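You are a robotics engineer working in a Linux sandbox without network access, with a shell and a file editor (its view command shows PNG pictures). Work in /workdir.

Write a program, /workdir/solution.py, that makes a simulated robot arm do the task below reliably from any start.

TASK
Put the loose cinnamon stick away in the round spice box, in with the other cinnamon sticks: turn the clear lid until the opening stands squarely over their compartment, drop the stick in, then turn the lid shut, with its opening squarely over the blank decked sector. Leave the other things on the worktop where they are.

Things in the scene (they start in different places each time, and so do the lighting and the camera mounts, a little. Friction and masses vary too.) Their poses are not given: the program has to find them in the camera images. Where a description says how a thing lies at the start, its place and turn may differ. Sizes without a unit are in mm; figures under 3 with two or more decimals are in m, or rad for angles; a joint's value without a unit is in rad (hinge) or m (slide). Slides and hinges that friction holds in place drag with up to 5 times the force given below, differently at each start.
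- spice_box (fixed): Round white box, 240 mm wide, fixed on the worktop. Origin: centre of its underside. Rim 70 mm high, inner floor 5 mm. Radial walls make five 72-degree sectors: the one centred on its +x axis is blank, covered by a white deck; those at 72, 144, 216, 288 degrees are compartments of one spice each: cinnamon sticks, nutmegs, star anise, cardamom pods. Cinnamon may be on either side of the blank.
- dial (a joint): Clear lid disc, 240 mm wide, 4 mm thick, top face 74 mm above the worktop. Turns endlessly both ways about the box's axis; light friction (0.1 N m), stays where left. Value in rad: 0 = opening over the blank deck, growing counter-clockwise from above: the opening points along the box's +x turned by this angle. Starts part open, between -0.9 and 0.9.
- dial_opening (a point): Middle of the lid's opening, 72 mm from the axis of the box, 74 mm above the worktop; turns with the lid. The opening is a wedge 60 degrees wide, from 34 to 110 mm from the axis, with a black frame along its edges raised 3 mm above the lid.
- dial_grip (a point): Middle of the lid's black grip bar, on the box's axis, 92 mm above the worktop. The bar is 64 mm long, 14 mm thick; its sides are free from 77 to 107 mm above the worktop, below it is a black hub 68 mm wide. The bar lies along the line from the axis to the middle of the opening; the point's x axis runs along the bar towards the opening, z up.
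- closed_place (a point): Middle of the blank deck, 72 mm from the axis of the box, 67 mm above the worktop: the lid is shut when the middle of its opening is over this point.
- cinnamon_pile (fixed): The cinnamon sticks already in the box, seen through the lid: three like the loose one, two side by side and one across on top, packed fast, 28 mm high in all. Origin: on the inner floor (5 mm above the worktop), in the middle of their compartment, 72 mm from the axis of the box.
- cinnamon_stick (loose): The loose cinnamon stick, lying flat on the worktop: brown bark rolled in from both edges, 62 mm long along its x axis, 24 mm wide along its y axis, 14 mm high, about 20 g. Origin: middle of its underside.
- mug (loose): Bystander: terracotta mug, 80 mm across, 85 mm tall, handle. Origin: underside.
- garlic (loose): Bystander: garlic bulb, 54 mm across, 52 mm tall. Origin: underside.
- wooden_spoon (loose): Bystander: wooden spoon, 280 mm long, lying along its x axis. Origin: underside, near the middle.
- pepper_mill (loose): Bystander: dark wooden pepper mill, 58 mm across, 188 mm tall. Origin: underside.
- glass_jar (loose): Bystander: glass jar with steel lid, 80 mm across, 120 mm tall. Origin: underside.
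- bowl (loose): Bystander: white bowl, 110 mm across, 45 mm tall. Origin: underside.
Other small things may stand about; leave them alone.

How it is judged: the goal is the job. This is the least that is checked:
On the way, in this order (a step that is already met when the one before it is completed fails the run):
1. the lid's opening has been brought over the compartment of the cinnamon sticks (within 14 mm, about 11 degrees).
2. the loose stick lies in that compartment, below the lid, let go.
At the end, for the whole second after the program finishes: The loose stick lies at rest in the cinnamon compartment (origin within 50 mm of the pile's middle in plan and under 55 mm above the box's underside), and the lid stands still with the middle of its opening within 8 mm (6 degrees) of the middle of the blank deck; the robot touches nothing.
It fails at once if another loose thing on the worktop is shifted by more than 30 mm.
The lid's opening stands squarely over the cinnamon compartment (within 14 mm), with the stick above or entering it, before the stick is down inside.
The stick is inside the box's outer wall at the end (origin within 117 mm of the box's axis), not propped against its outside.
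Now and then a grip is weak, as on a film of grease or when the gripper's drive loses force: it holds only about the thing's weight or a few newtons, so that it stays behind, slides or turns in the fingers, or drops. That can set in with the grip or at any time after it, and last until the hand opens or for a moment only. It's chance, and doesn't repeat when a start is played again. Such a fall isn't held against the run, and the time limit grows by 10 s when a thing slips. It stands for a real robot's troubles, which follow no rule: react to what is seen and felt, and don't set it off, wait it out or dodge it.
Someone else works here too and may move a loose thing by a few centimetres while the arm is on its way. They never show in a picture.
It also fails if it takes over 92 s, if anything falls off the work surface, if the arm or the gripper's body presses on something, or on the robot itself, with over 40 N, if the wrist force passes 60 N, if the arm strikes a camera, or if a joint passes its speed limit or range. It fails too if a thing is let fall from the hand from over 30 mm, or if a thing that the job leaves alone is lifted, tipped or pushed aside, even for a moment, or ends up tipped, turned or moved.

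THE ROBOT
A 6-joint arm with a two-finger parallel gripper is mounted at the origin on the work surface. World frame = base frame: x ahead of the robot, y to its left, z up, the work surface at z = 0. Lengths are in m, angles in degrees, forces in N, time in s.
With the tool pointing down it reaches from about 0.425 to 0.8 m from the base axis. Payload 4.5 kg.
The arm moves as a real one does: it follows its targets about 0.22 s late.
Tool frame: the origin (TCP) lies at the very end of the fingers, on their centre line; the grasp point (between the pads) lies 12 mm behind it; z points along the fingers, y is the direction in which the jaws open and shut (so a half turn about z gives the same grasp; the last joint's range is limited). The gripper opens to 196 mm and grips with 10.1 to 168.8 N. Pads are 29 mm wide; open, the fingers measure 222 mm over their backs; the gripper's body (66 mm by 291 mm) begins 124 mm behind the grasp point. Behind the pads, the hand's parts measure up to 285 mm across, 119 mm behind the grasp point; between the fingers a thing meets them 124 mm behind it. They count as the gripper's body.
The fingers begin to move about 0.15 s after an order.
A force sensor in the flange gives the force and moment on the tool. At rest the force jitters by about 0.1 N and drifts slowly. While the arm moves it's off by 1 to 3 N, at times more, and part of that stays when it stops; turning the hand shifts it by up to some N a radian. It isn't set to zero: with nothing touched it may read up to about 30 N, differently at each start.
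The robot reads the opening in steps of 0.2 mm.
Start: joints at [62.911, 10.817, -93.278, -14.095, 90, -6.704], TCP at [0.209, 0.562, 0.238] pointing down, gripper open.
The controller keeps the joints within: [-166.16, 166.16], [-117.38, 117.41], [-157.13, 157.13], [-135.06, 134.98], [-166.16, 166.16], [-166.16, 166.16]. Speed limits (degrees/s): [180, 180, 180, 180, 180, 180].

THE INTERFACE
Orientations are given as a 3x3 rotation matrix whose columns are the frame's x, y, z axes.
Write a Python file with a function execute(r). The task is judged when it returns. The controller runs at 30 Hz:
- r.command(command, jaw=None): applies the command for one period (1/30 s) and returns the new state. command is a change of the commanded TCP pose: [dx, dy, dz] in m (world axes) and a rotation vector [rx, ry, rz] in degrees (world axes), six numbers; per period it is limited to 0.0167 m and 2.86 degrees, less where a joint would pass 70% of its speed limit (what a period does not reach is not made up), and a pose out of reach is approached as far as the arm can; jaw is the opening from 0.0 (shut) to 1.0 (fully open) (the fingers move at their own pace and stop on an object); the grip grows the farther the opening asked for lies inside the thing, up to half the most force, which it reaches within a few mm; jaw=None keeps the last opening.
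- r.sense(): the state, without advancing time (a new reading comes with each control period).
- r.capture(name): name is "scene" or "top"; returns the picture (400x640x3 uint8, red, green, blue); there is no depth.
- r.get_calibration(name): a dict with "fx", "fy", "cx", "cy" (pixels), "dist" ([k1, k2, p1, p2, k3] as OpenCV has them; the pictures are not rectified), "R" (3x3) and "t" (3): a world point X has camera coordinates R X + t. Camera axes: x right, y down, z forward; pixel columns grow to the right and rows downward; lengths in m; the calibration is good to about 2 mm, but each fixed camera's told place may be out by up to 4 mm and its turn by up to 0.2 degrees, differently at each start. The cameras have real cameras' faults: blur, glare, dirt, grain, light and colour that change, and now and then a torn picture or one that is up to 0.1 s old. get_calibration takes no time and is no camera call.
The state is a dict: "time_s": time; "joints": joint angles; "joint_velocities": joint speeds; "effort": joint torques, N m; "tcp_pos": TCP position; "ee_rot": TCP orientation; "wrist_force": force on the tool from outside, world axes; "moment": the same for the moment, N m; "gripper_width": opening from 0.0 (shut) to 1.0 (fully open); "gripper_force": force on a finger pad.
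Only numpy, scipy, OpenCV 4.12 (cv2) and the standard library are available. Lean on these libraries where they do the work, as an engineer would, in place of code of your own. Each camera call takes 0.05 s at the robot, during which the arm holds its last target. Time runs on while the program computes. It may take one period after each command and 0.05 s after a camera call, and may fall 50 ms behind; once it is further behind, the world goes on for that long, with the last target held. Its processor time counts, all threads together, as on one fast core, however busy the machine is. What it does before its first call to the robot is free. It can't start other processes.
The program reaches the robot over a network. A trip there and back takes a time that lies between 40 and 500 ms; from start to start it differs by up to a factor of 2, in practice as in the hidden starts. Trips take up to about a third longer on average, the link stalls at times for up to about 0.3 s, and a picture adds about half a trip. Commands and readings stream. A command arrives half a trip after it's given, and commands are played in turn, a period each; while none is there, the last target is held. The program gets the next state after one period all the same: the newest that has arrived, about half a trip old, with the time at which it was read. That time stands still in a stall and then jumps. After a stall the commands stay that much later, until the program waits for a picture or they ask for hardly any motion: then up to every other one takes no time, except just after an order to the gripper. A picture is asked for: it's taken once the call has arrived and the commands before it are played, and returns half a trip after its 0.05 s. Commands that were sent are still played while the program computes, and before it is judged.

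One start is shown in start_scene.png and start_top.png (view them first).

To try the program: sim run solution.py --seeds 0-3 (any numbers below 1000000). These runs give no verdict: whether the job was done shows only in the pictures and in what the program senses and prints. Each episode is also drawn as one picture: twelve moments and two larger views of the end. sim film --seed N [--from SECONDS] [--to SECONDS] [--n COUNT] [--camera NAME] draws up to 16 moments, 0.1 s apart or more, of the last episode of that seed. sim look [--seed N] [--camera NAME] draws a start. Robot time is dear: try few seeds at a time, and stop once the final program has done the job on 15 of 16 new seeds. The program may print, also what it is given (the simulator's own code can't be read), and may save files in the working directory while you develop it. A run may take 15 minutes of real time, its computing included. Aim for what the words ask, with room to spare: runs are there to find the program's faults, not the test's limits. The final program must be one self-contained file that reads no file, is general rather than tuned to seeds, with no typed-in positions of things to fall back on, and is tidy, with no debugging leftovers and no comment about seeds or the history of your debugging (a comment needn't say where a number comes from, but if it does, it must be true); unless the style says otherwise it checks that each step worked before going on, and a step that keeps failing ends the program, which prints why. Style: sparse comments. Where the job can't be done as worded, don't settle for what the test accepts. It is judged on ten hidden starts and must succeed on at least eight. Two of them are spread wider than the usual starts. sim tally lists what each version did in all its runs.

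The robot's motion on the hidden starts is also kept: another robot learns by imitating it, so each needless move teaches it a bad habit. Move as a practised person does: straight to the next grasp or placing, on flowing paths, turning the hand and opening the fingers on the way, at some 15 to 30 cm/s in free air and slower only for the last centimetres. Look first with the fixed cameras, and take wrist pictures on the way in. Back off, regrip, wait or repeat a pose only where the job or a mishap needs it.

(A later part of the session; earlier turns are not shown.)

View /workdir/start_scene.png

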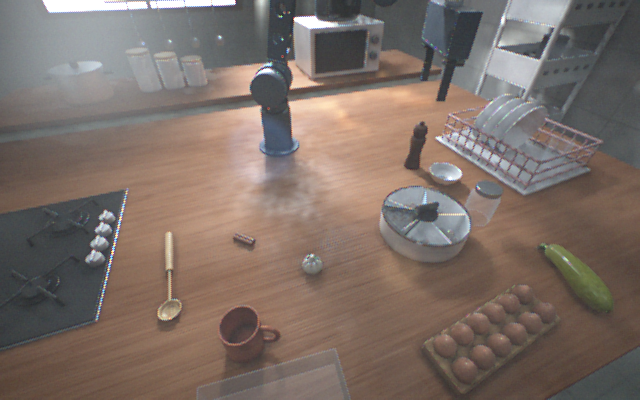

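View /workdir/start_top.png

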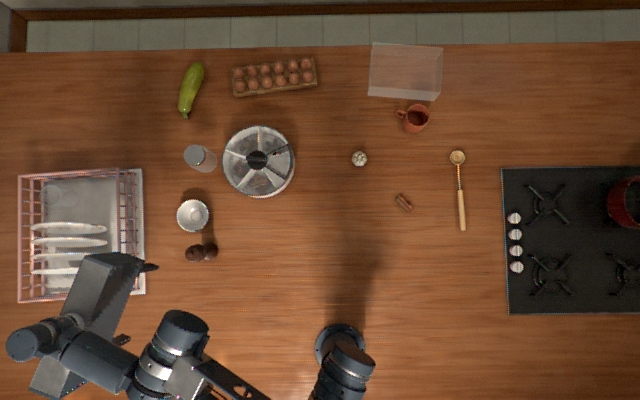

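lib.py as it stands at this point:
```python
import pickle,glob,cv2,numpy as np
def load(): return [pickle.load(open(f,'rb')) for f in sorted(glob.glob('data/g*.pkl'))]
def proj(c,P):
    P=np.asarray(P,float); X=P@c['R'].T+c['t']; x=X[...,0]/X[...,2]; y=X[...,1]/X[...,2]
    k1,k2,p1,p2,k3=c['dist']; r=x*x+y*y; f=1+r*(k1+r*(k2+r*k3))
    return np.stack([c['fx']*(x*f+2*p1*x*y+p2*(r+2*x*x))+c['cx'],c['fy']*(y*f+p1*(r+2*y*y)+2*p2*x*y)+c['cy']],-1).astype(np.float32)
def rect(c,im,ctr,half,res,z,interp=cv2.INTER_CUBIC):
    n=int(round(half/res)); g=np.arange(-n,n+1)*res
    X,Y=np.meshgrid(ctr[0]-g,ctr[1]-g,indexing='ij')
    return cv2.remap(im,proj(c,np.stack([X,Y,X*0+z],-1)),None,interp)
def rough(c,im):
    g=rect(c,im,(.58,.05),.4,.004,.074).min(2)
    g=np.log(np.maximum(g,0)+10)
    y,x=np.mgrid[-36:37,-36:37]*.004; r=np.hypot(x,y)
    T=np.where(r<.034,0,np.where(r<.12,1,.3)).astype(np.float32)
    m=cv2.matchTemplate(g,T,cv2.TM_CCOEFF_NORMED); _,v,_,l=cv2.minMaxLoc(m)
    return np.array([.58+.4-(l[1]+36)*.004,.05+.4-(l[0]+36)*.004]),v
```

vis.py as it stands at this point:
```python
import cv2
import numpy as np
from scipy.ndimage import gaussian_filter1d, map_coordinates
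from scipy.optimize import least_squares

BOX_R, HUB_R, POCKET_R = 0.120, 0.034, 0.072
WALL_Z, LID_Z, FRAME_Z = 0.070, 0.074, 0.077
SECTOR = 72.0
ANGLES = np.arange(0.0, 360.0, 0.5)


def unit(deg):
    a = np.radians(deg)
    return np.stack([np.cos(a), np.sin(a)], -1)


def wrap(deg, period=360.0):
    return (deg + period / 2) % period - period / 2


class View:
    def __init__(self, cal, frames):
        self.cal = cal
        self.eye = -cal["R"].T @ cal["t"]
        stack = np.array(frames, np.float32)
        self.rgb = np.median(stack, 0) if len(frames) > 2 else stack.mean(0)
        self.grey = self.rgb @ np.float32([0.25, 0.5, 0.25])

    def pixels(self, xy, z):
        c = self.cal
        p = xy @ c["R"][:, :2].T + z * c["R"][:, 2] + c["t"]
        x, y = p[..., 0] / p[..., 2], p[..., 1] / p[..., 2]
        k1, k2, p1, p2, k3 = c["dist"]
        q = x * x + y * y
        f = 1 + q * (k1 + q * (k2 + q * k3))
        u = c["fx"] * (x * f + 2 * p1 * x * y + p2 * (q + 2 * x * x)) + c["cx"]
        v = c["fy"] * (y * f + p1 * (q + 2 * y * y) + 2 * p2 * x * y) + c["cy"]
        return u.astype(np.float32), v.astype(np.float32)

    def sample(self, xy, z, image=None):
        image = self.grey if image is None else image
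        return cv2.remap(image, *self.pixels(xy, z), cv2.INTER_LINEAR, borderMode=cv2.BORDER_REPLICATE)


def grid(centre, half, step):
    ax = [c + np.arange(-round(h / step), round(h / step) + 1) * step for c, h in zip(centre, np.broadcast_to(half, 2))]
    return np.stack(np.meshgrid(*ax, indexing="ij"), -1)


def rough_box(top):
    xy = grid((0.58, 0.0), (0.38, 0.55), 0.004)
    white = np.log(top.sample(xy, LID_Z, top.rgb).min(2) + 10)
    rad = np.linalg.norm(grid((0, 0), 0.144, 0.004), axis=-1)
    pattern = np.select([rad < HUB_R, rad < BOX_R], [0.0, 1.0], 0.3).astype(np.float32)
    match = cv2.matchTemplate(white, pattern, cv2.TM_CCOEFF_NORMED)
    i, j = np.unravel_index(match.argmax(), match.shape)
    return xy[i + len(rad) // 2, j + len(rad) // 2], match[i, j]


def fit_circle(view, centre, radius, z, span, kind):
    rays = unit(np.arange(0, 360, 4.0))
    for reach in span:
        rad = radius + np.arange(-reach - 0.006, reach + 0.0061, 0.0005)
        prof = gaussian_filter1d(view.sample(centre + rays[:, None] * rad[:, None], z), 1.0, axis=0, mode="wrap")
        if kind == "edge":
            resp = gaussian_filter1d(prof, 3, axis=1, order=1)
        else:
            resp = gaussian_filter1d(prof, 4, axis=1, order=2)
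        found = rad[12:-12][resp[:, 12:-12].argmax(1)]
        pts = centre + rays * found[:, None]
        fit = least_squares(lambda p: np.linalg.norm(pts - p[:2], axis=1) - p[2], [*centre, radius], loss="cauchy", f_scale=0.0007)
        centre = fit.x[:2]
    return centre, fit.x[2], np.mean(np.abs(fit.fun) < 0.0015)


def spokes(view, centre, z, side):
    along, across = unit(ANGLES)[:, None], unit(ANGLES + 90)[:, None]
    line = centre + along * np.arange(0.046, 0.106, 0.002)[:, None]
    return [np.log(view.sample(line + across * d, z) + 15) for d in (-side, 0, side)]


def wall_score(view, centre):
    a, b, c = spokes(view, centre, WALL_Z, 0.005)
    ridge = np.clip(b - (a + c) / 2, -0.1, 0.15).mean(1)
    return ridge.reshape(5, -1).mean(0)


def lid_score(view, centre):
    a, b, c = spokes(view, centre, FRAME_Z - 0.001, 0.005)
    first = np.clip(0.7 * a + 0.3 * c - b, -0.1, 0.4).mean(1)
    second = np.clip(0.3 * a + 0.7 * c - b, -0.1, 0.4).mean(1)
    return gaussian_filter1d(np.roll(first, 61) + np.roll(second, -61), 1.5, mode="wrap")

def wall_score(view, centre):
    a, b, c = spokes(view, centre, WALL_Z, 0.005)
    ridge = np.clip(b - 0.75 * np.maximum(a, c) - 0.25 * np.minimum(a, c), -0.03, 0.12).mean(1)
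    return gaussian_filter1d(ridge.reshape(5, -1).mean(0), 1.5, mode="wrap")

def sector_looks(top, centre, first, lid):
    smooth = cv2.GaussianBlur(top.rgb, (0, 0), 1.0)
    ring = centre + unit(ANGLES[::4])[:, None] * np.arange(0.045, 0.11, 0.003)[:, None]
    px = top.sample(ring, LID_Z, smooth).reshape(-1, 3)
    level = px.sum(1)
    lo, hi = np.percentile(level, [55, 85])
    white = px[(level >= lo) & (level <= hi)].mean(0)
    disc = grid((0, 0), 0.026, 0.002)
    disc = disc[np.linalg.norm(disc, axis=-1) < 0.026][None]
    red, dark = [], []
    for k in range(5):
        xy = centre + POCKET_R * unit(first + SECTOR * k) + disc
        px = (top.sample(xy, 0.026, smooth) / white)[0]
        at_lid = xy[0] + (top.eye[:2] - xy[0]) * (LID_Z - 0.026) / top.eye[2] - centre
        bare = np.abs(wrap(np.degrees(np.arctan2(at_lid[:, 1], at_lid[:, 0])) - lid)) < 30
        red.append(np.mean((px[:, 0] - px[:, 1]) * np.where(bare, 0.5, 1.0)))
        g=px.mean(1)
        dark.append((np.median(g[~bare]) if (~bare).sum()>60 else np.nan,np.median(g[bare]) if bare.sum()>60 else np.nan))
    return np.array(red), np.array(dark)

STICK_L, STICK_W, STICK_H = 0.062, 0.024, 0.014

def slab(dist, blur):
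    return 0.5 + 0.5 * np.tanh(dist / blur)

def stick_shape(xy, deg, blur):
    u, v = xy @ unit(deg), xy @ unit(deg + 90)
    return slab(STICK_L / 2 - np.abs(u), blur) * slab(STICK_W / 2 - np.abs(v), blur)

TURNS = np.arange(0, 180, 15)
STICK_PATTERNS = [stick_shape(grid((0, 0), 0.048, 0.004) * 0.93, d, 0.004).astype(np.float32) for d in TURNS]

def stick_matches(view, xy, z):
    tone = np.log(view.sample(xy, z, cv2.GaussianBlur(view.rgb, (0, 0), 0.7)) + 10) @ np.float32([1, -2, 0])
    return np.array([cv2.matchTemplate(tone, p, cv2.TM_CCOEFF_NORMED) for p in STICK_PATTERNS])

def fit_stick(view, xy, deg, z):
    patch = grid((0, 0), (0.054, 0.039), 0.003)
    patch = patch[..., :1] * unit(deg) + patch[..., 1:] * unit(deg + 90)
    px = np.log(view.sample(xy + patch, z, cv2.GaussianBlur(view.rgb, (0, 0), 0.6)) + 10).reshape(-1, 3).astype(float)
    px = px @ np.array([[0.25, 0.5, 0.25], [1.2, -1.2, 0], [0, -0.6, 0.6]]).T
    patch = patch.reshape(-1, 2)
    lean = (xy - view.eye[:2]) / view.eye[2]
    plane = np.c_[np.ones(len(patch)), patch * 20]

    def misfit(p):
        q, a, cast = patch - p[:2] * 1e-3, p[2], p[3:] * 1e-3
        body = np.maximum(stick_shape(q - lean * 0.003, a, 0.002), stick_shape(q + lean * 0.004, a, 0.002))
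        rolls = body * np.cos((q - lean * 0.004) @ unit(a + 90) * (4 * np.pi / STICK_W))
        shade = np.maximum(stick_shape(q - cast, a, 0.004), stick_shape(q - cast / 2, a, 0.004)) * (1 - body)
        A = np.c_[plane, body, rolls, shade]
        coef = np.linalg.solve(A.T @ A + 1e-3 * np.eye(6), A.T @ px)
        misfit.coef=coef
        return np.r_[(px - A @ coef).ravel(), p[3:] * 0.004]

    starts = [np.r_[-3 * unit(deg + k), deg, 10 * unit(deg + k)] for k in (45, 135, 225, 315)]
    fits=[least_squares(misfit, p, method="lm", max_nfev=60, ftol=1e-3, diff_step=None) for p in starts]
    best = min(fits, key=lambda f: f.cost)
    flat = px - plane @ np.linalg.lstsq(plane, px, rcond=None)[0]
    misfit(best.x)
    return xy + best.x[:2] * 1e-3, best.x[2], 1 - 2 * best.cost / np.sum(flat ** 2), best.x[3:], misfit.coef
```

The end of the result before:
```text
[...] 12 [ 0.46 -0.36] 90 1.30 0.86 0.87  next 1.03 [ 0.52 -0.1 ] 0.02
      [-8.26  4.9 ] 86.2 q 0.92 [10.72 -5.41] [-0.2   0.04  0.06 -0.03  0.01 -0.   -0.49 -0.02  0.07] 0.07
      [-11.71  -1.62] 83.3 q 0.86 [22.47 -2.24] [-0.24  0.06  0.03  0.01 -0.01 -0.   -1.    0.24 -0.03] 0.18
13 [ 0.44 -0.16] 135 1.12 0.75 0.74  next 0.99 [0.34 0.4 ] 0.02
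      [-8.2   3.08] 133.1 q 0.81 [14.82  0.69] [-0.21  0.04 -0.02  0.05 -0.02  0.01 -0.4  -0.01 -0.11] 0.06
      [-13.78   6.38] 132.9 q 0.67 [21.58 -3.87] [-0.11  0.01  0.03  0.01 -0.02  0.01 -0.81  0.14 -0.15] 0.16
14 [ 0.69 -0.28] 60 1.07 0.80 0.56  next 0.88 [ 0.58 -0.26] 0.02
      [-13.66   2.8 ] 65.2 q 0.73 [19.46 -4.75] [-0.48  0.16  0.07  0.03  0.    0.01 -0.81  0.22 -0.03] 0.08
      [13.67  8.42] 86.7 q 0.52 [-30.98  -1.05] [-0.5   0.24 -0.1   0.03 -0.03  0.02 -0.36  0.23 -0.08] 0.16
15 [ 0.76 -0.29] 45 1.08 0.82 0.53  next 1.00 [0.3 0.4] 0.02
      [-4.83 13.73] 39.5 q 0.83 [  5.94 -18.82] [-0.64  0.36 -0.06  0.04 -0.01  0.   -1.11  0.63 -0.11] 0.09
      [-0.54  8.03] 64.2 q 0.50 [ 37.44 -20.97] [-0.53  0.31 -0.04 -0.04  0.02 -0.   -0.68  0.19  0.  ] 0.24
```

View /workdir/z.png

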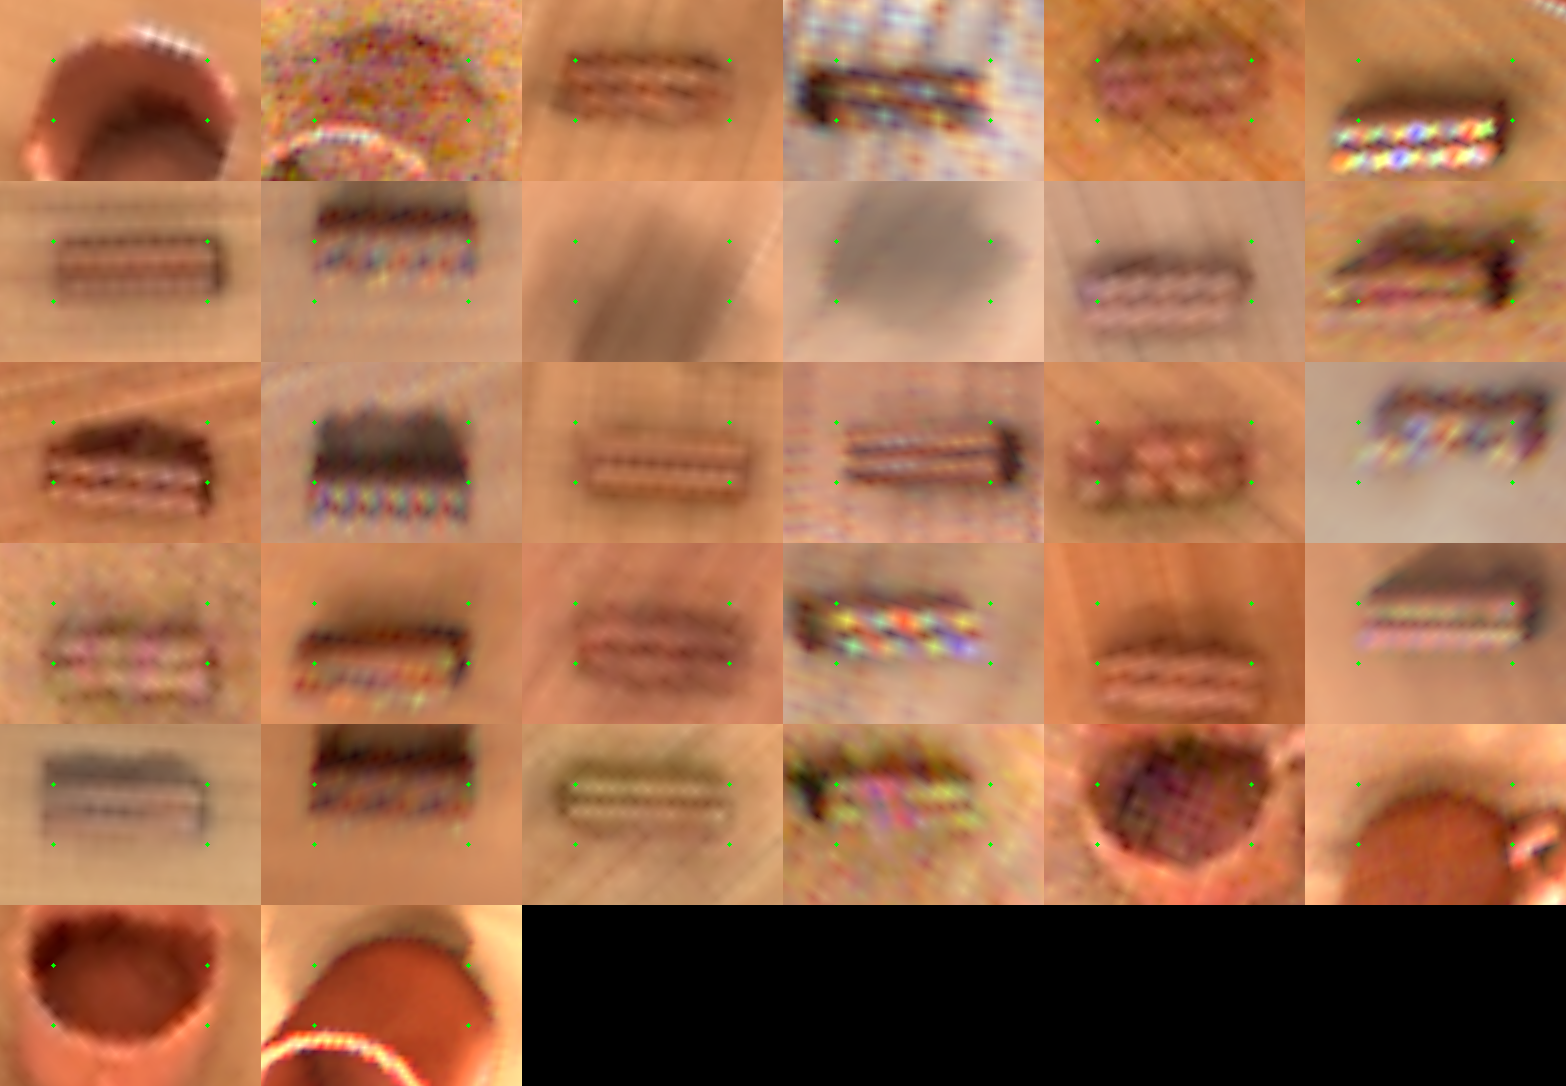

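```bash
cd /workdir; python3 - <<'E'
s=open('vis.py').read()
s=s[:s.index('def fit_stick')]
s+='''
def make_fine():
    g = grid((0, 0), (0.045, 0.027), 0.001)
    u, v = np.abs(g[..., 0]), np.abs(g[..., 1])
    body = slab(0.030 - u, 0.003) * slab(0.0125 - v, 0.003)
    rolls = slab(0.028 - u, 0.003) * np.interp(v, [0, 0.0055, 0.0115, 0.017], [-0.8, 1, -0.8, 0])
    return body.astype(np.float32), cv2.GaussianBlur(rolls, (0, 0), 1).astype(np.float32)
BODY, ROLLS = make_fine()

def fit_stick(view, xy, deg, z):
    g = grid((0, 0), (0.057, 0.042), 0.001)
    best = None
    for a in deg + np.arange(-15, 15.1, 3):
        pts = xy + g[..., :1] * unit(a) + g[..., 1:] * unit(a + 90)
        img = np.log(view.sample(pts, z, view.rgb) + 10)
        grey = img @ np.float32([0.3, 0.5, 0.2])
        grey = cv2.GaussianBlur(grey, (0, 0), 1, sigmaY=2.5)
        hue = cv2.GaussianBlur(img @ np.float32([1, -1.3, 0.3]), (0, 0), 2.5)
        fine = grey - cv2.GaussianBlur(grey, (0, 0), 4)
        parts = [cv2.matchTemplate(im, t, cv2.TM_CCOEFF_NORMED) for im, t in ((-grey, BODY), (hue, BODY), (fine, ROLLS))]
        m = 0.25 * parts[0] + 0.35 * parts[1] + 0.4 * parts[2]
        i, j = np.unravel_index(m.argmax(), m.shape)
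        if best is None or m[i, j] > best[2]:
            best = pts[i + 45, j + 27], a, m[i, j], np.array([p[i, j] for p in parts])
    return best

def candidates(m, xy, n):
    flat = m.max(0)
    peaks = np.argwhere(flat == cv2.dilate(flat, np.ones((9, 9), np.uint8)))
    peaks = peaks[np.argsort(-flat[tuple(peaks.T)])[:n]]
    return [(xy[i, j], TURNS[m[:, i, j].argmax()], flat[i, j]) for i, j in peaks]
'''
open('vis.py','w').write(s)
E
cat > v5.py <<'E'
from lib import load
from vis import *
import time,pickle
np.set_printoptions(precision=2,suppress=True,linewidth=200)
out=[];res=[]
for i,d in enumerate(load()):
    T,S=[View(d['cal'][n],d[n][:3]) for n in('top','scene')]
    xy=grid((.58,0),(.36,.6),.004)
    t=time.process_time()
    a,b=[stick_matches(V,xy,.008) for V in(T,S)];xy=xy[12:-12,12:-12]
    b=np.array([cv2.dilate(x,np.ones((5,5))) for x in b])
    m=a+.5*b
    C=[(fit_stick(T,c,k,.011),s,n) for n,(c,k,s) in enumerate(candidates(m,xy,12))]
    C.sort(key=lambda x:-x[0][2])
    print(i,round(time.process_time()-t,2),*['%s %d %.2f %s c%.2f #%d |'%(f[0],f[1],f[2],f[3],s,n) for f,s,n in C[:2]])
    row=[];t=time.process_time()
    f=C[0][0]
    for V in (T,S):
        if V is S:
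            f0=f;f=fit_stick(S,f[0],f[1],.011);print('       scene',(f[0]-f0[0])*1e3,f[1]-f0[1],f[2],f[3])
        g=grid((0,0),(.036,.052),.0004); w=f[0]+g[...,:1]*unit(f[1]+90)+g[...,1:]*unit(f[1])
        im=V.sample(w,.011,V.rgb)
        im=np.clip(im/np.median(im[...,0])*190,0,255)[...,::-1].astype(np.uint8).copy()
        for sx in(-1,1):
            for sy in(-1,1): cv2.circle(im,(130+sx*77,90+sy*30),2,(0,255,0),-1)
        row.append(im)
    out.append(np.hstack(row))
out+=[out[0]*0]*2
cv2.imwrite('z.png',np.vstack([np.hstack(out[i:i+3]) for i in range(0,18,3)]))
E
OMP_NUM_THREADS=1 python3 v5.py
```

View /workdir/z.png

```text
0 0.36 [ 0.31 -0.09] 90 0.58 [0.59 0.6  0.54] c0.83 #5 | [ 0.51 -0.16] 48 0.54 [0.28 0.55 0.69] c0.97 #2 |
       scene [10.94 -1.15] -6.0 0.26820302 [0.58 0.2  0.13]
1 0.35 [ 0.48 -0.19] 162 0.77 [0.74 0.9  0.68] c1.30 #0 | [0.6  0.18] 102 0.54 [0.68 0.81 0.23] c0.82 #9 |
       scene [ 3.59 -4.59] -3.0 0.51018035 [0.72 0.61 0.3 ]
2 0.35 [ 0.61 -0.24] 45 0.64 [0.48 0.7  0.68] c1.13 #0 | [ 0.79 -0.26] 75 0.48 [0.77 0.71 0.08] c1.07 #1 |
       scene [ 9.19 -0.71] 0.0 0.42820942 [0.55 0.49 0.3 ]
3 0.36 [ 0.5  -0.36] 90 0.72 [0.76 0.92 0.51] c1.34 #0 | [ 0.7  -0.56] 90 0.47 [0.54 0.48 0.42] c0.73 #10 |
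       scene [15.  5.] 0.0 0.43746617 [0.78 0.65 0.04]
4 0.35 [ 0.43 -0.27] 87 0.47 [0.36 0.58 0.44] c0.84 #7 | [ 0.76 -0.52] 90 0.43 [0.56 0.62 0.19] c0.84 #8 |
       scene [16.17 10.37] -3.0 0.21866173 [0.3  0.16 0.22]
5 0.36 [ 0.48 -0.25] 18 0.70 [0.34 0.84 0.8 ] c1.30 #0 | [ 0.72 -0.42] 84 0.49 [0.63 0.58 0.33] c0.81 #8 |
       scene [15.43 -8.66] 0.0 0.4679471 [0.75 0.62 0.16]
6 0.37 [ 0.55 -0.35] 108 0.52 [0.77 0.74 0.17] c1.29 #0 | [0.53 0.03] 84 0.46 [0.62 0.75 0.11] c0.80 #6 |
       scene [-0.08 -5.38] 3.0 0.4139853 [0.71 0.59 0.08]
7 0.33 [ 0.59 -0.34] 0 0.78 [0.63 0.86 0.82] c1.27 #0 | [ 0.3  -0.06] 93 0.50 [0.51 0.56 0.44] c0.83 #7 |
       scene [6. 1.] 0.0 0.6490985 [0.62 0.8  0.54]
8 0.35 [ 0.39 -0.26] 48 0.62 [0.59 0.74 0.54] c1.27 #0 | [ 0.69 -0.52] 90 0.49 [0.64 0.71 0.19] c0.83 #7 |
       scene [19.09 -2.12] -3.0 0.47396776 [0.75 0.65 0.14]
9 0.35 [ 0.44 -0.26] 57 0.50 [0.11 0.52 0.72] c1.15 #0 | [0.88 0.49] 156 0.44 [0.53 0.47 0.35] c0.90 #3 |
       scene [ 7.05 -9.35] 0.0 0.45826858 [0.8  0.57 0.14]
10 0.36 [ 0.46 -0.13] 150 0.78 [0.72 0.84 0.75] c1.15 #0 | [0.72 0.2 ] 90 0.50 [0.58 0.63 0.33] c0.84 #8 |
       scene [17.69  5.21] -3.0 0.41100496 [0.57 0.3  0.41]
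11 0.37 [ 0.61 -0.09] 18 0.55 [-0.01  0.66  0.79] c1.05 #0 | [ 0.85 -0.43] 90 0.45 [0.48 0.54 0.35] c0.78 #10 |
       scene [ 14.86 -12.18] -6.0 0.30481797 [0.52 0.34 0.14]
12 0.36 [ 0.46 -0.35] 87 0.63 [0.4  0.87 0.57] c1.30 #0 | [ 0.52 -0.09] 87 0.38 [0.51 0.55 0.16] c1.03 #1 |
       scene [15.75 -6.39] 9.0 0.44717905 [0.73 0.73 0.02]
13 0.36 [ 0.78 -0.01] 90 0.46 [0.42 0.39 0.53] c0.72 #10 | [ 0.44 -0.16] 135 0.45 [ 0.58 -0.05  0.81] c1.12 #0 |
       scene [4.1  1.79] -3.0 0.26909953 [0.23 0.01 0.52]
14 0.36 [ 0.57 -0.26] 0 0.66 [0.52 0.66 0.75] c0.88 #1 | [ 0.69 -0.27] 66 0.45 [0.68 0.53 0.23] c1.07 #0 |
       scene [ 1.78 -2.2 ] -6.0 0.19897033 [0.04 0.08 0.4 ]
15 0.37 [0.79 0.01] 93 0.55 [0.58 0.63 0.47] c0.80 #8 | [ 0.29 -0.12] 87 0.47 [0.52 0.63 0.31] c0.76 #9 |
       scene [ 6. -4.] -3.0 0.33057088 [0.14 0.16 0.59]
```

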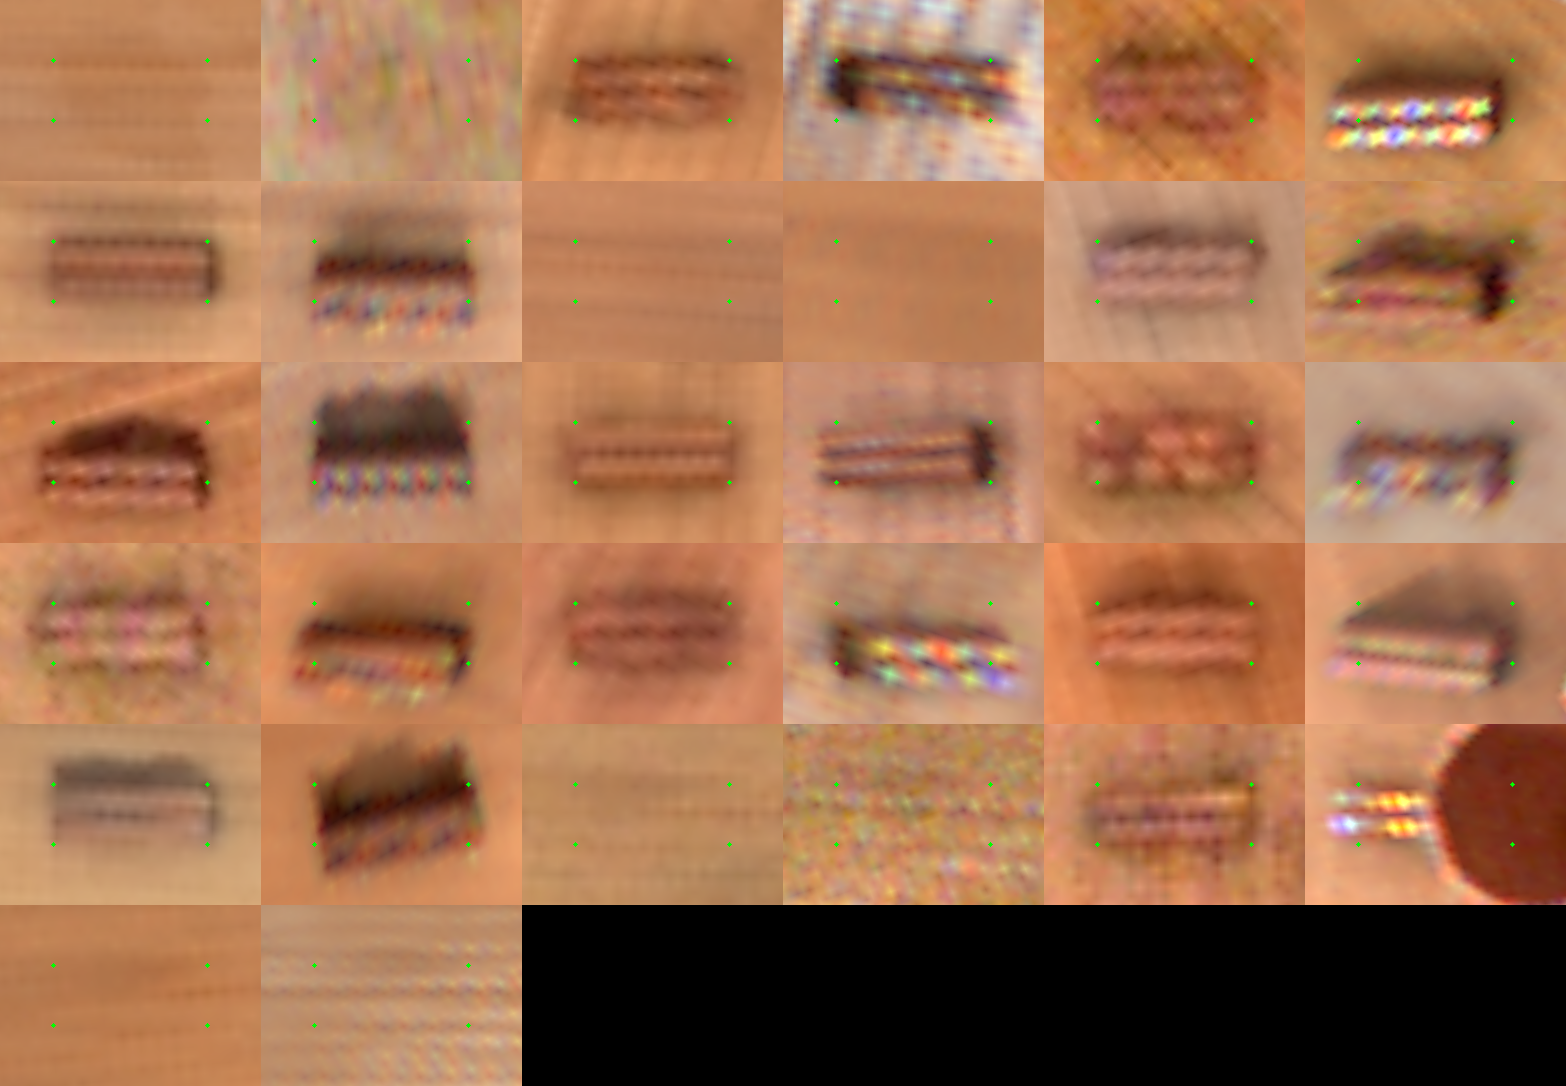

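```bash
cd /workdir; python3 - <<'E'
s=open('vis.py').read()
s=s[:s.index('TURNS =')]
s+='''
TURNS = np.arange(0, 180, 15)
STICK_PATTERNS = [stick_shape(grid((0, 0), 0.048, 0.004) * 0.93, d, 0.004).astype(np.float32) for d in TURNS]

def correlate(image, pattern, floor):
    pattern = (pattern - pattern.mean()) / (pattern.std() * pattern.size)
    h, w = pattern.shape
    mean, square = (cv2.blur(im, (w, h))[h // 2:-(h // 2), w // 2:-(w // 2)] for im in (image, image * image))
    return cv2.matchTemplate(image, pattern, cv2.TM_CCORR) / np.sqrt(np.maximum(square - mean * mean, 0) + floor ** 2)

def stick_matches(view, xy, z):
    img = view.sample(xy, z, cv2.GaussianBlur(view.rgb, (0, 0), 0.7))
    ground = cv2.medianBlur(img.astype(np.uint8), 29).astype(np.float32)
    tone = np.clip(np.log((img + 10) / (ground + 10)) @ np.float32([1, -2, 0]), -0.05, 0.4)
    return np.array([correlate(tone, p, 0.05) for p in STICK_PATTERNS])

def make_fine():
    g = grid((0, 0), (0.045, 0.027), 0.001)
    u, v = np.abs(g[..., 0]), np.abs(g[..., 1])
    body = slab(0.030 - u, 0.003) * slab(0.0125 - v, 0.003)
    rolls = slab(0.028 - u, 0.003) * np.interp(v, [0, 0.0055, 0.0115, 0.017], [-0.8, 1, -0.8, 0])
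    return body.astype(np.float32), cv2.GaussianBlur(rolls, (0, 0), 1).astype(np.float32)
BODY, ROLLS = make_fine()

def fit_stick(view, xy, deg, z):
    g = grid((0, 0), (0.057, 0.042), 0.001)
    ground = np.median(view.sample(grid(xy, 0.06, 0.004), z, view.rgb), (0, 1))
    best = None
    for a in deg + np.arange(-15, 15.1, 3):
        pts = xy + g[..., :1] * unit(a) + g[..., 1:] * unit(a + 90)
        img = np.log((view.sample(pts, z, view.rgb) + 10) / (ground + 10))
        grey = cv2.GaussianBlur(img @ np.float32([0.3, 0.5, 0.2]), (0, 0), 1, sigmaY=2.5)
        hue = np.clip(cv2.GaussianBlur(img @ np.float32([1, -1.4, 0.4]), (0, 0), 2.5),-.02,.13)
        fine = np.clip(grey - cv2.GaussianBlur(grey, (0, 0), 3.5), -0.08, 0.08)
        parts = [correlate(np.clip(-grey,-.03,.25), BODY,.04), correlate(hue, BODY,.015), correlate(fine, ROLLS,.01)]
        m = 0.25 * parts[0] + 0.35 * parts[1] + 0.4 * parts[2]
        i, j = np.unravel_index(m.argmax(), m.shape)
        if best is None or m[i, j] > best[2]:
            best = pts[i + 45, j + 27], a, m[i, j], np.array([p[i, j] for p in parts])
    return best

def candidates(m, xy, n):
    flat = m.max(0)
    peaks = np.argwhere(flat == cv2.dilate(flat, np.ones((9, 9), np.uint8)))
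    peaks = peaks[np.argsort(-flat[tuple(peaks.T)])[:n]]
    return [(xy[i, j], TURNS[m[:, i, j].argmax()], flat[i, j]) for i, j in peaks]
'''
open('vis.py','w').write(s)
E
sed -i 's/candidates(m,xy,12)/candidates(m,xy,6)/' v5.py
OMP_NUM_THREADS=1 python3 v5.py
```

View /workdir/z.png

```text
0 0.2 [ 0.5  -0.17] 48 0.53 [0.25 0.6  0.66] c0.95 #3 | [0.87 0.3 ] 99 0.38 [0.46 0.52 0.2 ] c0.93 #4 |
       scene [-4.24 -1.41] -3.0 0.28684798 [0.02 0.27 0.47]
1 0.21 [ 0.48 -0.19] 162 0.74 [0.66 0.86 0.69] c1.28 #0 | [0.87 0.49] 159 0.37 [0.54 0.26 0.36] c1.01 #1 |
       scene [-2.52 -1.28] 0.0 0.52268916 [0.7  0.65 0.3 ]
2 0.21 [ 0.61 -0.24] 45 0.64 [0.5  0.73 0.65] c1.12 #0 | [0.87 0.5 ] 162 0.40 [0.54 0.42 0.29] c0.99 #3 |
       scene [0.3  5.65] -3.0 0.3773709 [-0.11  0.34  0.71]
3 0.22 [ 0.5  -0.36] 90 0.69 [0.68 0.9  0.51] c1.27 #0 | [ 0.66 -0.15] 75 0.37 [0.65 0.36 0.21] c0.97 #4 |
       scene [9.42 6.02] 6.0 0.38254806 [ 0.53  0.73 -0.02]
4 0.22 [ 0.58 -0.1 ] 81 0.57 [0.24 0.63 0.71] c0.89 #5 | [ 0.68 -0.13] 174 0.36 [0.63 0.39 0.17] c1.02 #2 |
       scene [ 8.26 -5.36] 0.0 0.35160524 [0.   0.41 0.52]
5 0.2 [ 0.48 -0.25] 18 0.70 [0.4 0.8 0.8] c1.23 #0 | [0.88 0.49] 156 0.31 [0.22 0.34 0.34] c1.07 #1 |
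       scene [13.53 -9.27] 0.0 0.44740814 [0.61 0.6  0.21]
6 0.2 [ 0.54 -0.35] 108 0.56 [0.39 0.56 0.66] c1.22 #0 | [0.9  0.48] 156 0.37 [0.5  0.38 0.29] c1.04 #1 |
       scene [ 8.9  -0.87] 3.0 0.4103627 [0.57 0.58 0.16]
7 0.22 [ 0.59 -0.34] 0 0.75 [0.59 0.81 0.79] c1.26 #0 | [ 0.8  -0.24] 60 0.41 [0.57 0.48 0.24] c0.90 #4 |
       scene [4. 1.] 0.0 0.6718643 [0.63 0.77 0.62]
8 0.21 [ 0.39 -0.26] 48 0.58 [0.51 0.68 0.53] c1.20 #0 | [0.55 0.07] 24 0.34 [0.54 0.35 0.21] c0.92 #3 |
       scene [17.68 -3.54] -3.0 0.46904176 [0.66 0.69 0.16]
9 0.22 [ 0.44 -0.26] 57 0.48 [0.09 0.46 0.75] c1.06 #2 | [0.89 0.49] 156 0.43 [0.53 0.49 0.32] c1.10 #0 |
       scene [ 8.14 -7.67] 0.0 0.40228772 [0.64 0.54 0.13]
10 0.22 [ 0.46 -0.14] 150 0.74 [0.65 0.82 0.73] c1.14 #0 | [0.88 0.49] 156 0.40 [0.5  0.36 0.37] c1.05 #1 |
       scene [17.39  6.12] 0.0 0.408262 [0.53 0.33 0.4 ]
11 0.22 [ 0.61 -0.09] 18 0.52 [-0.02  0.72  0.69] c1.07 #2 | [0.6  0.08] 168 0.36 [0.48 0.42 0.24] c1.09 #1 |
       scene [ 6.3  -3.21] 0.0 0.34072855 [-0.05  0.26  0.66]
12 0.22 [ 0.46 -0.35] 87 0.64 [0.5  0.81 0.56] c1.22 #0 | [0.87 0.49] 159 0.35 [0.48 0.32 0.29] c0.98 #2 |
       scene [ 9.14 -4.52] -12.0 0.45933884 [0.59 0.77 0.11]
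13 0.23 [ 0.44 -0.16] 135 0.47 [0.57 0.03 0.79] c1.06 #1 | [0.59 0.01] 3 0.36 [0.6  0.39 0.18] c0.86 #5 |
       scene [0. 0.] 3.0 0.38812768 [0.19 0.41 0.49]
14 0.21 [ 0.57 -0.26] 0 0.64 [0.49 0.65 0.72] c0.92 #2 | [0.88 0.5 ] 162 0.42 [0.44 0.44 0.39] c1.03 #0 |
       scene [-10.04  -0.48] -3.0 0.25505403 [0.09 0.11 0.49]
15 0.23 [ 0.58 -0.1 ] 63 0.57 [0.15 0.63 0.77] c0.99 #1 | [0.65 0.13] 12 0.35 [0.51 0.35 0.25] c0.93 #3 |
       scene [15.64  0.7 ] 3.0 0.44338444 [0.6  0.57 0.23]
```

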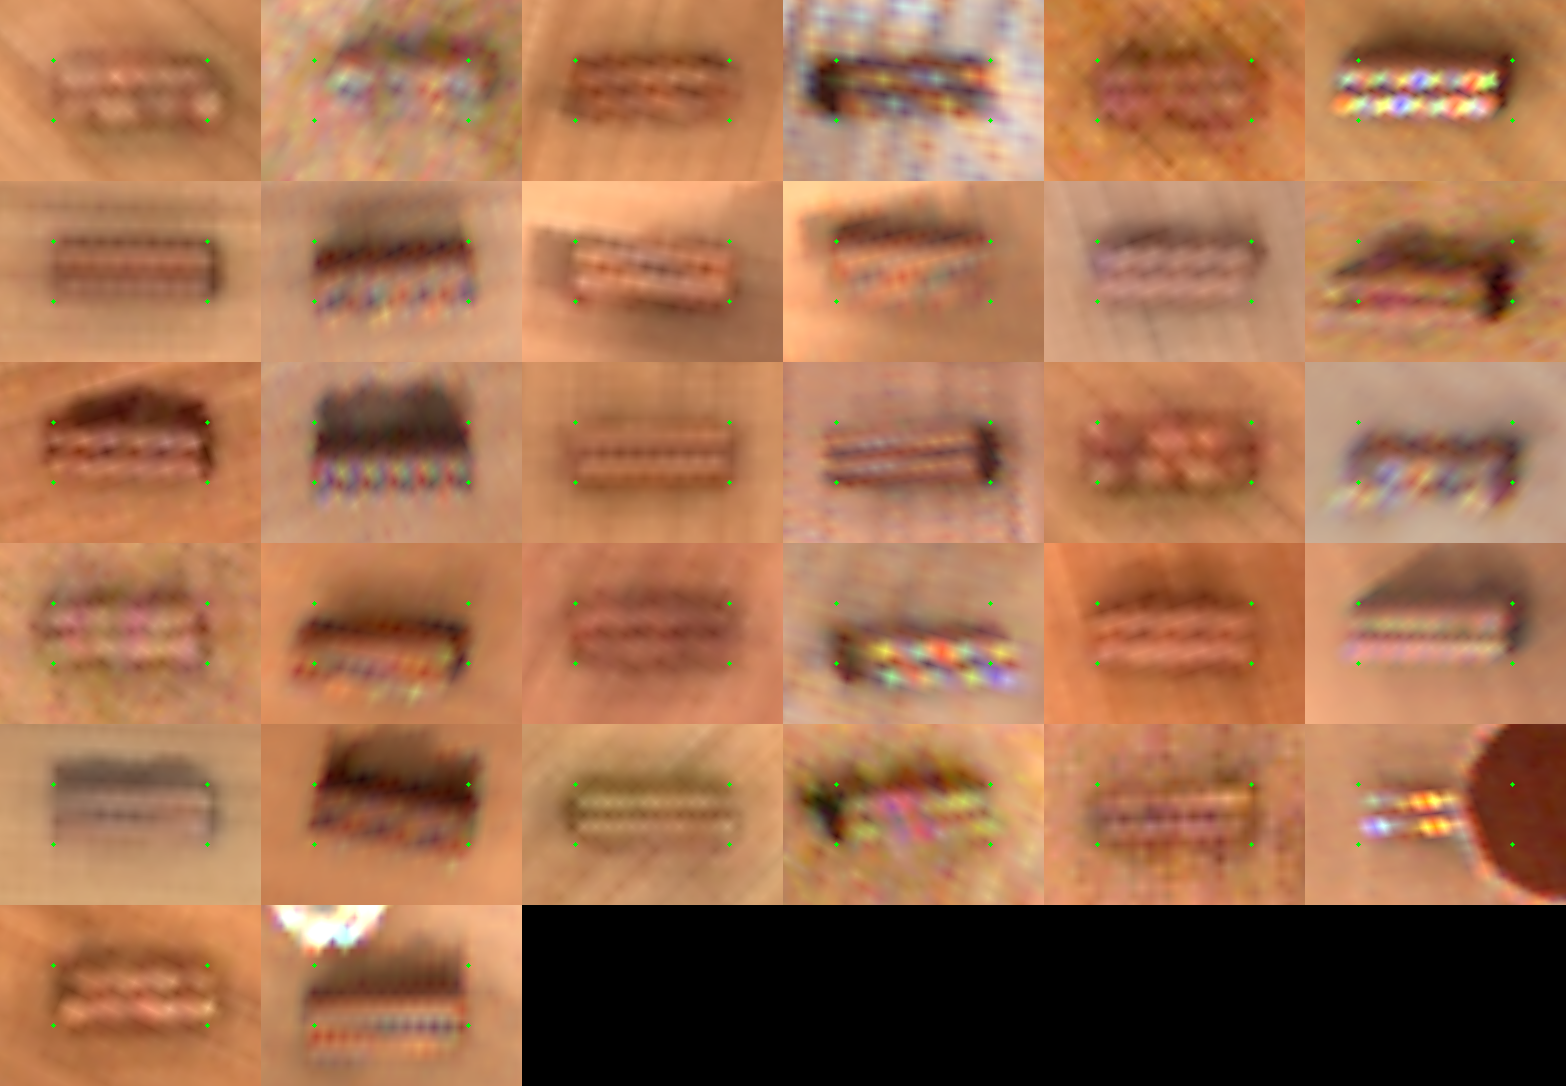

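```bash
cd /workdir; cat vis.py > exp1.py; cat >> exp1.py <<'E'
import pickle
from scipy.spatial.transform import Rotation
DT=1/30
class Arm:
    def __init__(s,r):
        s.r=r; s.s=r.sense(); R=s.s['ee_rot']
        s.pose=np.r_[s.s['tcp_pos'],np.degrees(np.arctan2(R[1,0],R[0,0]))]; s.log=[]; s.tag=''
    def step(s,pose,w=None):
        d=pose-s.pose; s.pose=np.array(pose)
        s.s=s.r.command([*d[:3],0,0,d[3]],None if w is None else w/.196); s.log.append((s.tag,s.pose,s.s))
    def wait(s,t,w=None):
        for _ in range(int(t/DT)): s.step(s.pose,w)
    def move(s,legs,w=None):
        pts=[s.pose];T=[0]
        for p,v in legs:
            d=np.array(p)-pts[-1];T.append(T[-1]+max(np.linalg.norm(d[:3])/v,abs(d[3])/70,DT));pts.append(np.array(p))
        t=np.arange(-12,T[-1]/DT+13)*DT;k=np.hanning(13);k/=k.sum()
        P=np.stack([np.convolve(np.interp(t,T,c),k,'valid') for c in np.array(pts).T],1)
        for p in P:s.step(p,w)
    def show(s,tag):
        st=s.s;R=st['ee_rot']
        print(tag,'t%.2f'%st['time_s'],'err',(st['tcp_pos']-s.pose[:3])*1e3,'%.2f'%wrap(np.degrees(np.arctan2(R[1,0],R[0,0]))-s.pose[3]),'F',st['wrist_force']-s.f0,'M',(st['moment']-s.m0)*10,'w%.1f g%.1f'%(st['gripper_width']*196,st['gripper_force']),st['joints'])
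def execute(r):
    np.set_printoptions(precision=1,suppress=True,linewidth=200)
    T,S=[View(r.get_calibration(n),[r.capture(n) for _ in range(3)]) for n in('top','scene')]
    c,v=rough_box(T)
    h,hr,hq=fit_circle(T,c,HUB_R,FRAME_Z,(.008,.004),'edge')
    s,sr,sq=fit_circle(S,h,BOX_R,LID_Z,(.014,.008,.004),'ridge')
    w=[wall_score(T,h),wall_score(S,s)];l=[lid_score(T,h),lid_score(S,s)]
    W=ANGLES[sum(w).argmax()];L=ANGLES[sum(l).argmax()]
    first=L+wrap(W+36-L,72)-144
    red,dk=sector_looks(T,h,first,L); cin=first+72*red.argmax()
    xy=grid((.58,0),(.36,.6),.004)
    a,b=[stick_matches(V,xy,.008) for V in(T,S)];xy=xy[12:-12,12:-12]
    m=a+.5*np.array([cv2.dilate(x,np.ones((5,5))) for x in b])
    f=max([fit_stick(T,c,k,.011) for c,k,_ in candidates(m,xy,6)],key=lambda x:x[2])
    A=Arm(r);A.f0=A.s['wrist_force'];A.m0=A.s['moment'];pics={}
    def pic(n): pics[n]=(A.s,r.capture('top'),r.capture('scene'))
    print(h*1e3,(s-h)*1e3,L,cin)
    turn=cin-L; y=wrap(L+turn/2-10,180)+10-turn/2
    A.move([((*h,.238,y),.28),((*h,.12,y),.2),((*h,.083,y),.08)],.04);A.wait(.8);A.show('at');A.f0=A.s['wrist_force'];A.m0=A.s['moment']
    for w in(.018,.016,.014,.013,.012,.010):
        A.wait(.8,w);A.show('jaw%.3f'%w)
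    for d in(unit(y+90),unit(y)):
        for k in(1,1,-2,-1,-1,2):
            A.step(A.pose+np.r_[d*k*1e-3,0,0]);A.wait(.8);A.show('shift%d'%k)
    for k in range(3):
        A.move([(A.pose+[0,0,0,turn/3],.1)]);A.show('turning');A.wait(.6);A.show('turned')
    pic('turned')
    A.wait(.6,.04);A.show('open');y+=turn
    y2=wrap(f[1]+15,180)-15
    A.move([((*h,.14,y),.15),((*f[0],.14,y2),.25),((*f[0],.1,y2),.15)],.046);pic('hover')
    A.move([((*f[0],.03,y2),.15),((*f[0],.003,y2),.06)]);A.wait(.6);A.show('down');A.f0=A.s['wrist_force'];A.m0=A.s['moment']
    for w in(.024,.023,.022,.020,.0):
        A.wait(.8,w);A.show('jaw%.3f'%w)
    A.move([((*f[0],.1,y2),.15),((.72,-.2,.25,0),.2)]);A.wait(.6);A.show('up');pic('show')
    A.move([((.72,-.2,.25,90),.2)]);A.wait(.6);A.show('up');pic('show2')
    pickle.dump((A.log,pics,T.cal,S.cal),open('/workdir/exp1.pkl','wb'))
E
sim run exp1.py --seeds 3
```

```text
seed 3: ran (43.42 s, 0.22 s of it while the program computed)
  peaks (forces smoothed over 0.04 s; joint_speed as a share of its limit): {'wrist_N': 35.25, 'joint_speed': 0.39}; upsets: ['cinnamon_stick was moved 25 mm at 27.5 s']
  printed:
    [567.5 156.5] [ 2.3 -0.6] 77.5 102.0
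    at t5.83 err [ 0.1 -0.   0.4] -0.01 F [ 0.2  0.3 -0. ] M [-0.  -0.1  0. ] w40.1 g0.0 [   8.6   21.  -112.3  -43.2   90.   -68.9]
    jaw0.018 t6.62 err [0.1 0.1 0.4] 0.01 F [-0.2 -0.1 -0. ] M [ 0.1  0.1 -0. ] w18.0 g0.0 [   8.6   21.  -112.3  -43.2   90.   -68.9]
    jaw0.016 t7.43 err [0.1 0.1 0.4] 0.00 F [0.  0.1 0. ] M [-0.1 -0.   0. ] w16.0 g0.0 [   8.6   21.  -112.3  -43.2   90.   -68.9]
    jaw0.014 t8.23 err [0.1 0.1 0.4] 0.00 F [ 1.6 -1.  -0.8] M [-2.3 -4.3  2.7] w14.3 g12.3 [   8.6   21.  -112.3  -43.2   90.   -68.9]
    jaw0.013 t9.04 err [0.1 0.1 0.4] 0.00 F [ 1.5 -1.  -0.8] M [-2.4 -4.4  2.6] w13.9 g39.3 [   8.6   21.  -112.3  -43.2   90.   -68.9]
    jaw0.012 t9.83 err [0.1 0.1 0.4] 0.00 F [ 2.3 -0.9 -1.9] M [-2.  -6.7  2.1] w13.7 g75.4 [   8.6   21.  -112.3  -43.2   90.   -68.9]
    jaw0.010 t10.63 err [0.1 0.1 0.4] 0.00 F [ 2.6 -0.6 -2.1] M [-2.  -7.9  2.3] w13.7 g84.0 [   8.6   21.  -112.3  -43.2   90.   -68.9]
    shift1 t11.47 err [ 1.1 -0.1  0.4] 0.00 F [ 9.9 -0.5 -2. ] M [ -1.  -26.7   2.3] w13.7 g84.0 [   8.6   20.9 -112.3  -43.4   90.   -68.9]
    shift1 t12.30 err [ 2.  -0.3  0.5] -0.03 F [ 25.8   1.3 -15.5] M [  4.7 -69.5   2.1] w13.7 g84.0 [   8.6   20.9 -112.5  -43.5   90.   -68.9]
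    shift-2 t13.12 err [0.1 0.1 0.4] -0.03 F [ 8.5 -1.5 -5.4] M [ -2.7 -23.3   2.1] w13.7 g84.0 [   8.6   20.9 -112.3  -43.3   90.   -68.9]
    shift-1 t13.97 err [-0.8  0.3  0.3] 0.01 F [-9.4 -4.2 10. ] M [-10.4  25.3   1. ] w13.7 g84.0 [   8.6   21.  -112.2  -43.1   90.   -68.9]
    shift-1 t14.79 err [-1.6  0.6  0.3] 0.03 F [-25.8  -5.2  23.5] M [-14.1  68.8   0.4] w13.7 g84.0 [   8.6   21.  -112.1  -43.    90.   -68.9]
    shift2 t15.62 err [0.2 0.1 0.3] 0.03 F [-8.  -2.5 13.1] M [-5.9 21.7  0.4] w13.7 g84.0 [   8.6   21.  -112.2  -43.2   90.   -68.9]
    shift1 t16.47 err [-0.  -0.8  0.3] -0.01 F [-5.6 -5.1 11.1] M [-12.2  14.8   1.6] w13.7 g84.0 [   8.6   21.  -112.2  -43.2   89.9  -68.9]
    shift1 t17.30 err [-0.2 -1.8  0.3] -0.03 F [-8.  -8.9  9.5] M [-19.9  21.7   2.2] w13.7 g84.0 [   8.7   21.  -112.2  -43.1   89.8  -68.8]
    shift-2 t18.13 err [0.2 0.1 0.3] 0.01 F [-7.  -3.9 12.3] M [-7.9 19.1  1.2] w13.7 g84.0 [   8.6   21.  -112.2  -43.2   89.9  -68.9]
    shift-1 t18.97 err [0.4 1.1 0.3] 0.02 F [-0.6  0.8  6.5] M [1.8 1.4 0.6] w13.7 g84.0 [   8.6   21.  -112.3  -43.3   90.   -68.9]
    shift-1 t19.79 err [0.5 2.  0.4] 0.04 F [ 8.2  6.4 -1.4] M [ 14.6 -22.9  -0.3] w13.7 g84.0 [   8.5   20.9 -112.3  -43.3   90.1  -69. ]
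    shift2 t20.63 err [0.1 0.1 0.4] 0.01 F [ 7.4  1.4 -5. ] M [  3.  -21.2   0.9] w13.7 g84.0 [   8.6   20.9 -112.3  -43.3   90.1  -69. ]
    turning t21.20 err [0.2 0.1 0.4] -5.75 F [10.6  2.1 -6.7] M [  3.8 -27.9  -3.1] w13.7 g84.1 [   8.6   21.  -112.3  -43.3   90.1  -71.4]
    turned t21.79 err [0.3 0.1 0.4] -0.17 F [13.4  2.2 -9.2] M [  4.5 -37.4  -2.9] w13.7 g84.1 [   8.6   21.  -112.3  -43.3   90.   -76.9]
    turning t22.38 err [0.4 0.1 0.5] -5.55 F [ 15.8   3.3 -11.4] M [  5.8 -45.3  -3.2] w13.7 g84.1 [   8.6   21.  -112.3  -43.3   90.   -79.7]
    turned t22.97 err [0.6 0.1 0.5] -0.17 F [ 19.6   3.  -13.9] M [  6.6 -54.6  -3.2] w13.7 g84.1 [   8.6   21.  -112.3  -43.3   90.   -85.1]
    turning t23.54 err [0.6 0.1 0.5] -5.55 F [ 22.2   3.6 -16.4] M [  8.2 -61.4  -3.3] w13.7 g84.1 [   8.6   21.  -112.2  -43.3   90.   -87.9]
    turned t24.13 err [0.8 0.1 0.5] -0.17 F [ 24.1   4.4 -18.1] M [ 10.  -68.   -3.3] w13.7 g84.1 [   8.6   21.  -112.2  -43.3   90.   -93.3]
    open t25.23 err [-0.1  0.1 -0.1] -0.03 F [-0.7  0.6 -0.2] M [-0.   0.2 -0. ] w39.9 g0.0 [   8.6   21.  -112.3  -43.2   90.   -93.4]
    down t31.54 err [0.1 0.1 0.5] 0.00 F [-1.4 -2.3 -0. ] M [-0.4  0.2  0.4] w46.0 g0.0 [ -41.9   33.9 -110.9  -54.8   90.    48.1]
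    jaw0.024 t32.35 err [0.1 0.1 0.4] 0.00 F [-0.2  0.   0.2] M [ 0.1  0.1 -0.1] w25.0 g39.5 [ -41.9   33.9 -110.9  -54.8   90.    48.1]
    jaw0.023 t33.13 err [0.1 0.1 0.4] -0.00 F [0.2 0.1 0.1] M [-0.  -0.1 -0.1] w24.5 g63.0 [ -41.9   33.9 -110.9  -54.8   90.    48.1]
    jaw0.022 t33.94 err [0.1 0.1 0.4] -0.01 F [0.  0.1 0.3] M [ 0.  -0.1 -0.1] w24.3 g81.0 [ -41.9   33.9 -110.9  -54.8   90.    48.1]
    jaw0.020 t34.75 err [0.1 0.1 0.4] -0.01 F [-0.  -0.2  0.3] M [-0.   0.  -0.1] w24.3 g81.0 [ -41.9   33.9 -110.9  -54.8   90.    48.1]
    jaw0.000 t35.54 err [0.1 0.1 0.4] -0.01 F [-0.1 -0.   0.1] M [-0.1 -0.  -0.1] w24.3 g81.0 [ -41.9   33.9 -110.9  -54.8   90.    48.1]
    up t38.77 err [-0.6 -0.5  0.4] -0.25 F [ 1.2  0.6 -0.5] M [ 0.1 -0.4 -0.3] w24.3 g81.0 [-21.   33.9 -57.4  -1.3  90.  -20.7]
    up t41.56 err [0.1 0.1 0.4] -0.07 F [ 0.8  2.2 -0.5] M [ 0.5 -0.  -0.4] w24.3 g81.0 [ -20.9   34.   -57.2   -1.2   90.  -110.8]
seed 3 drawn, picture: /workdir/pics/film_17_3.png
1 run
```

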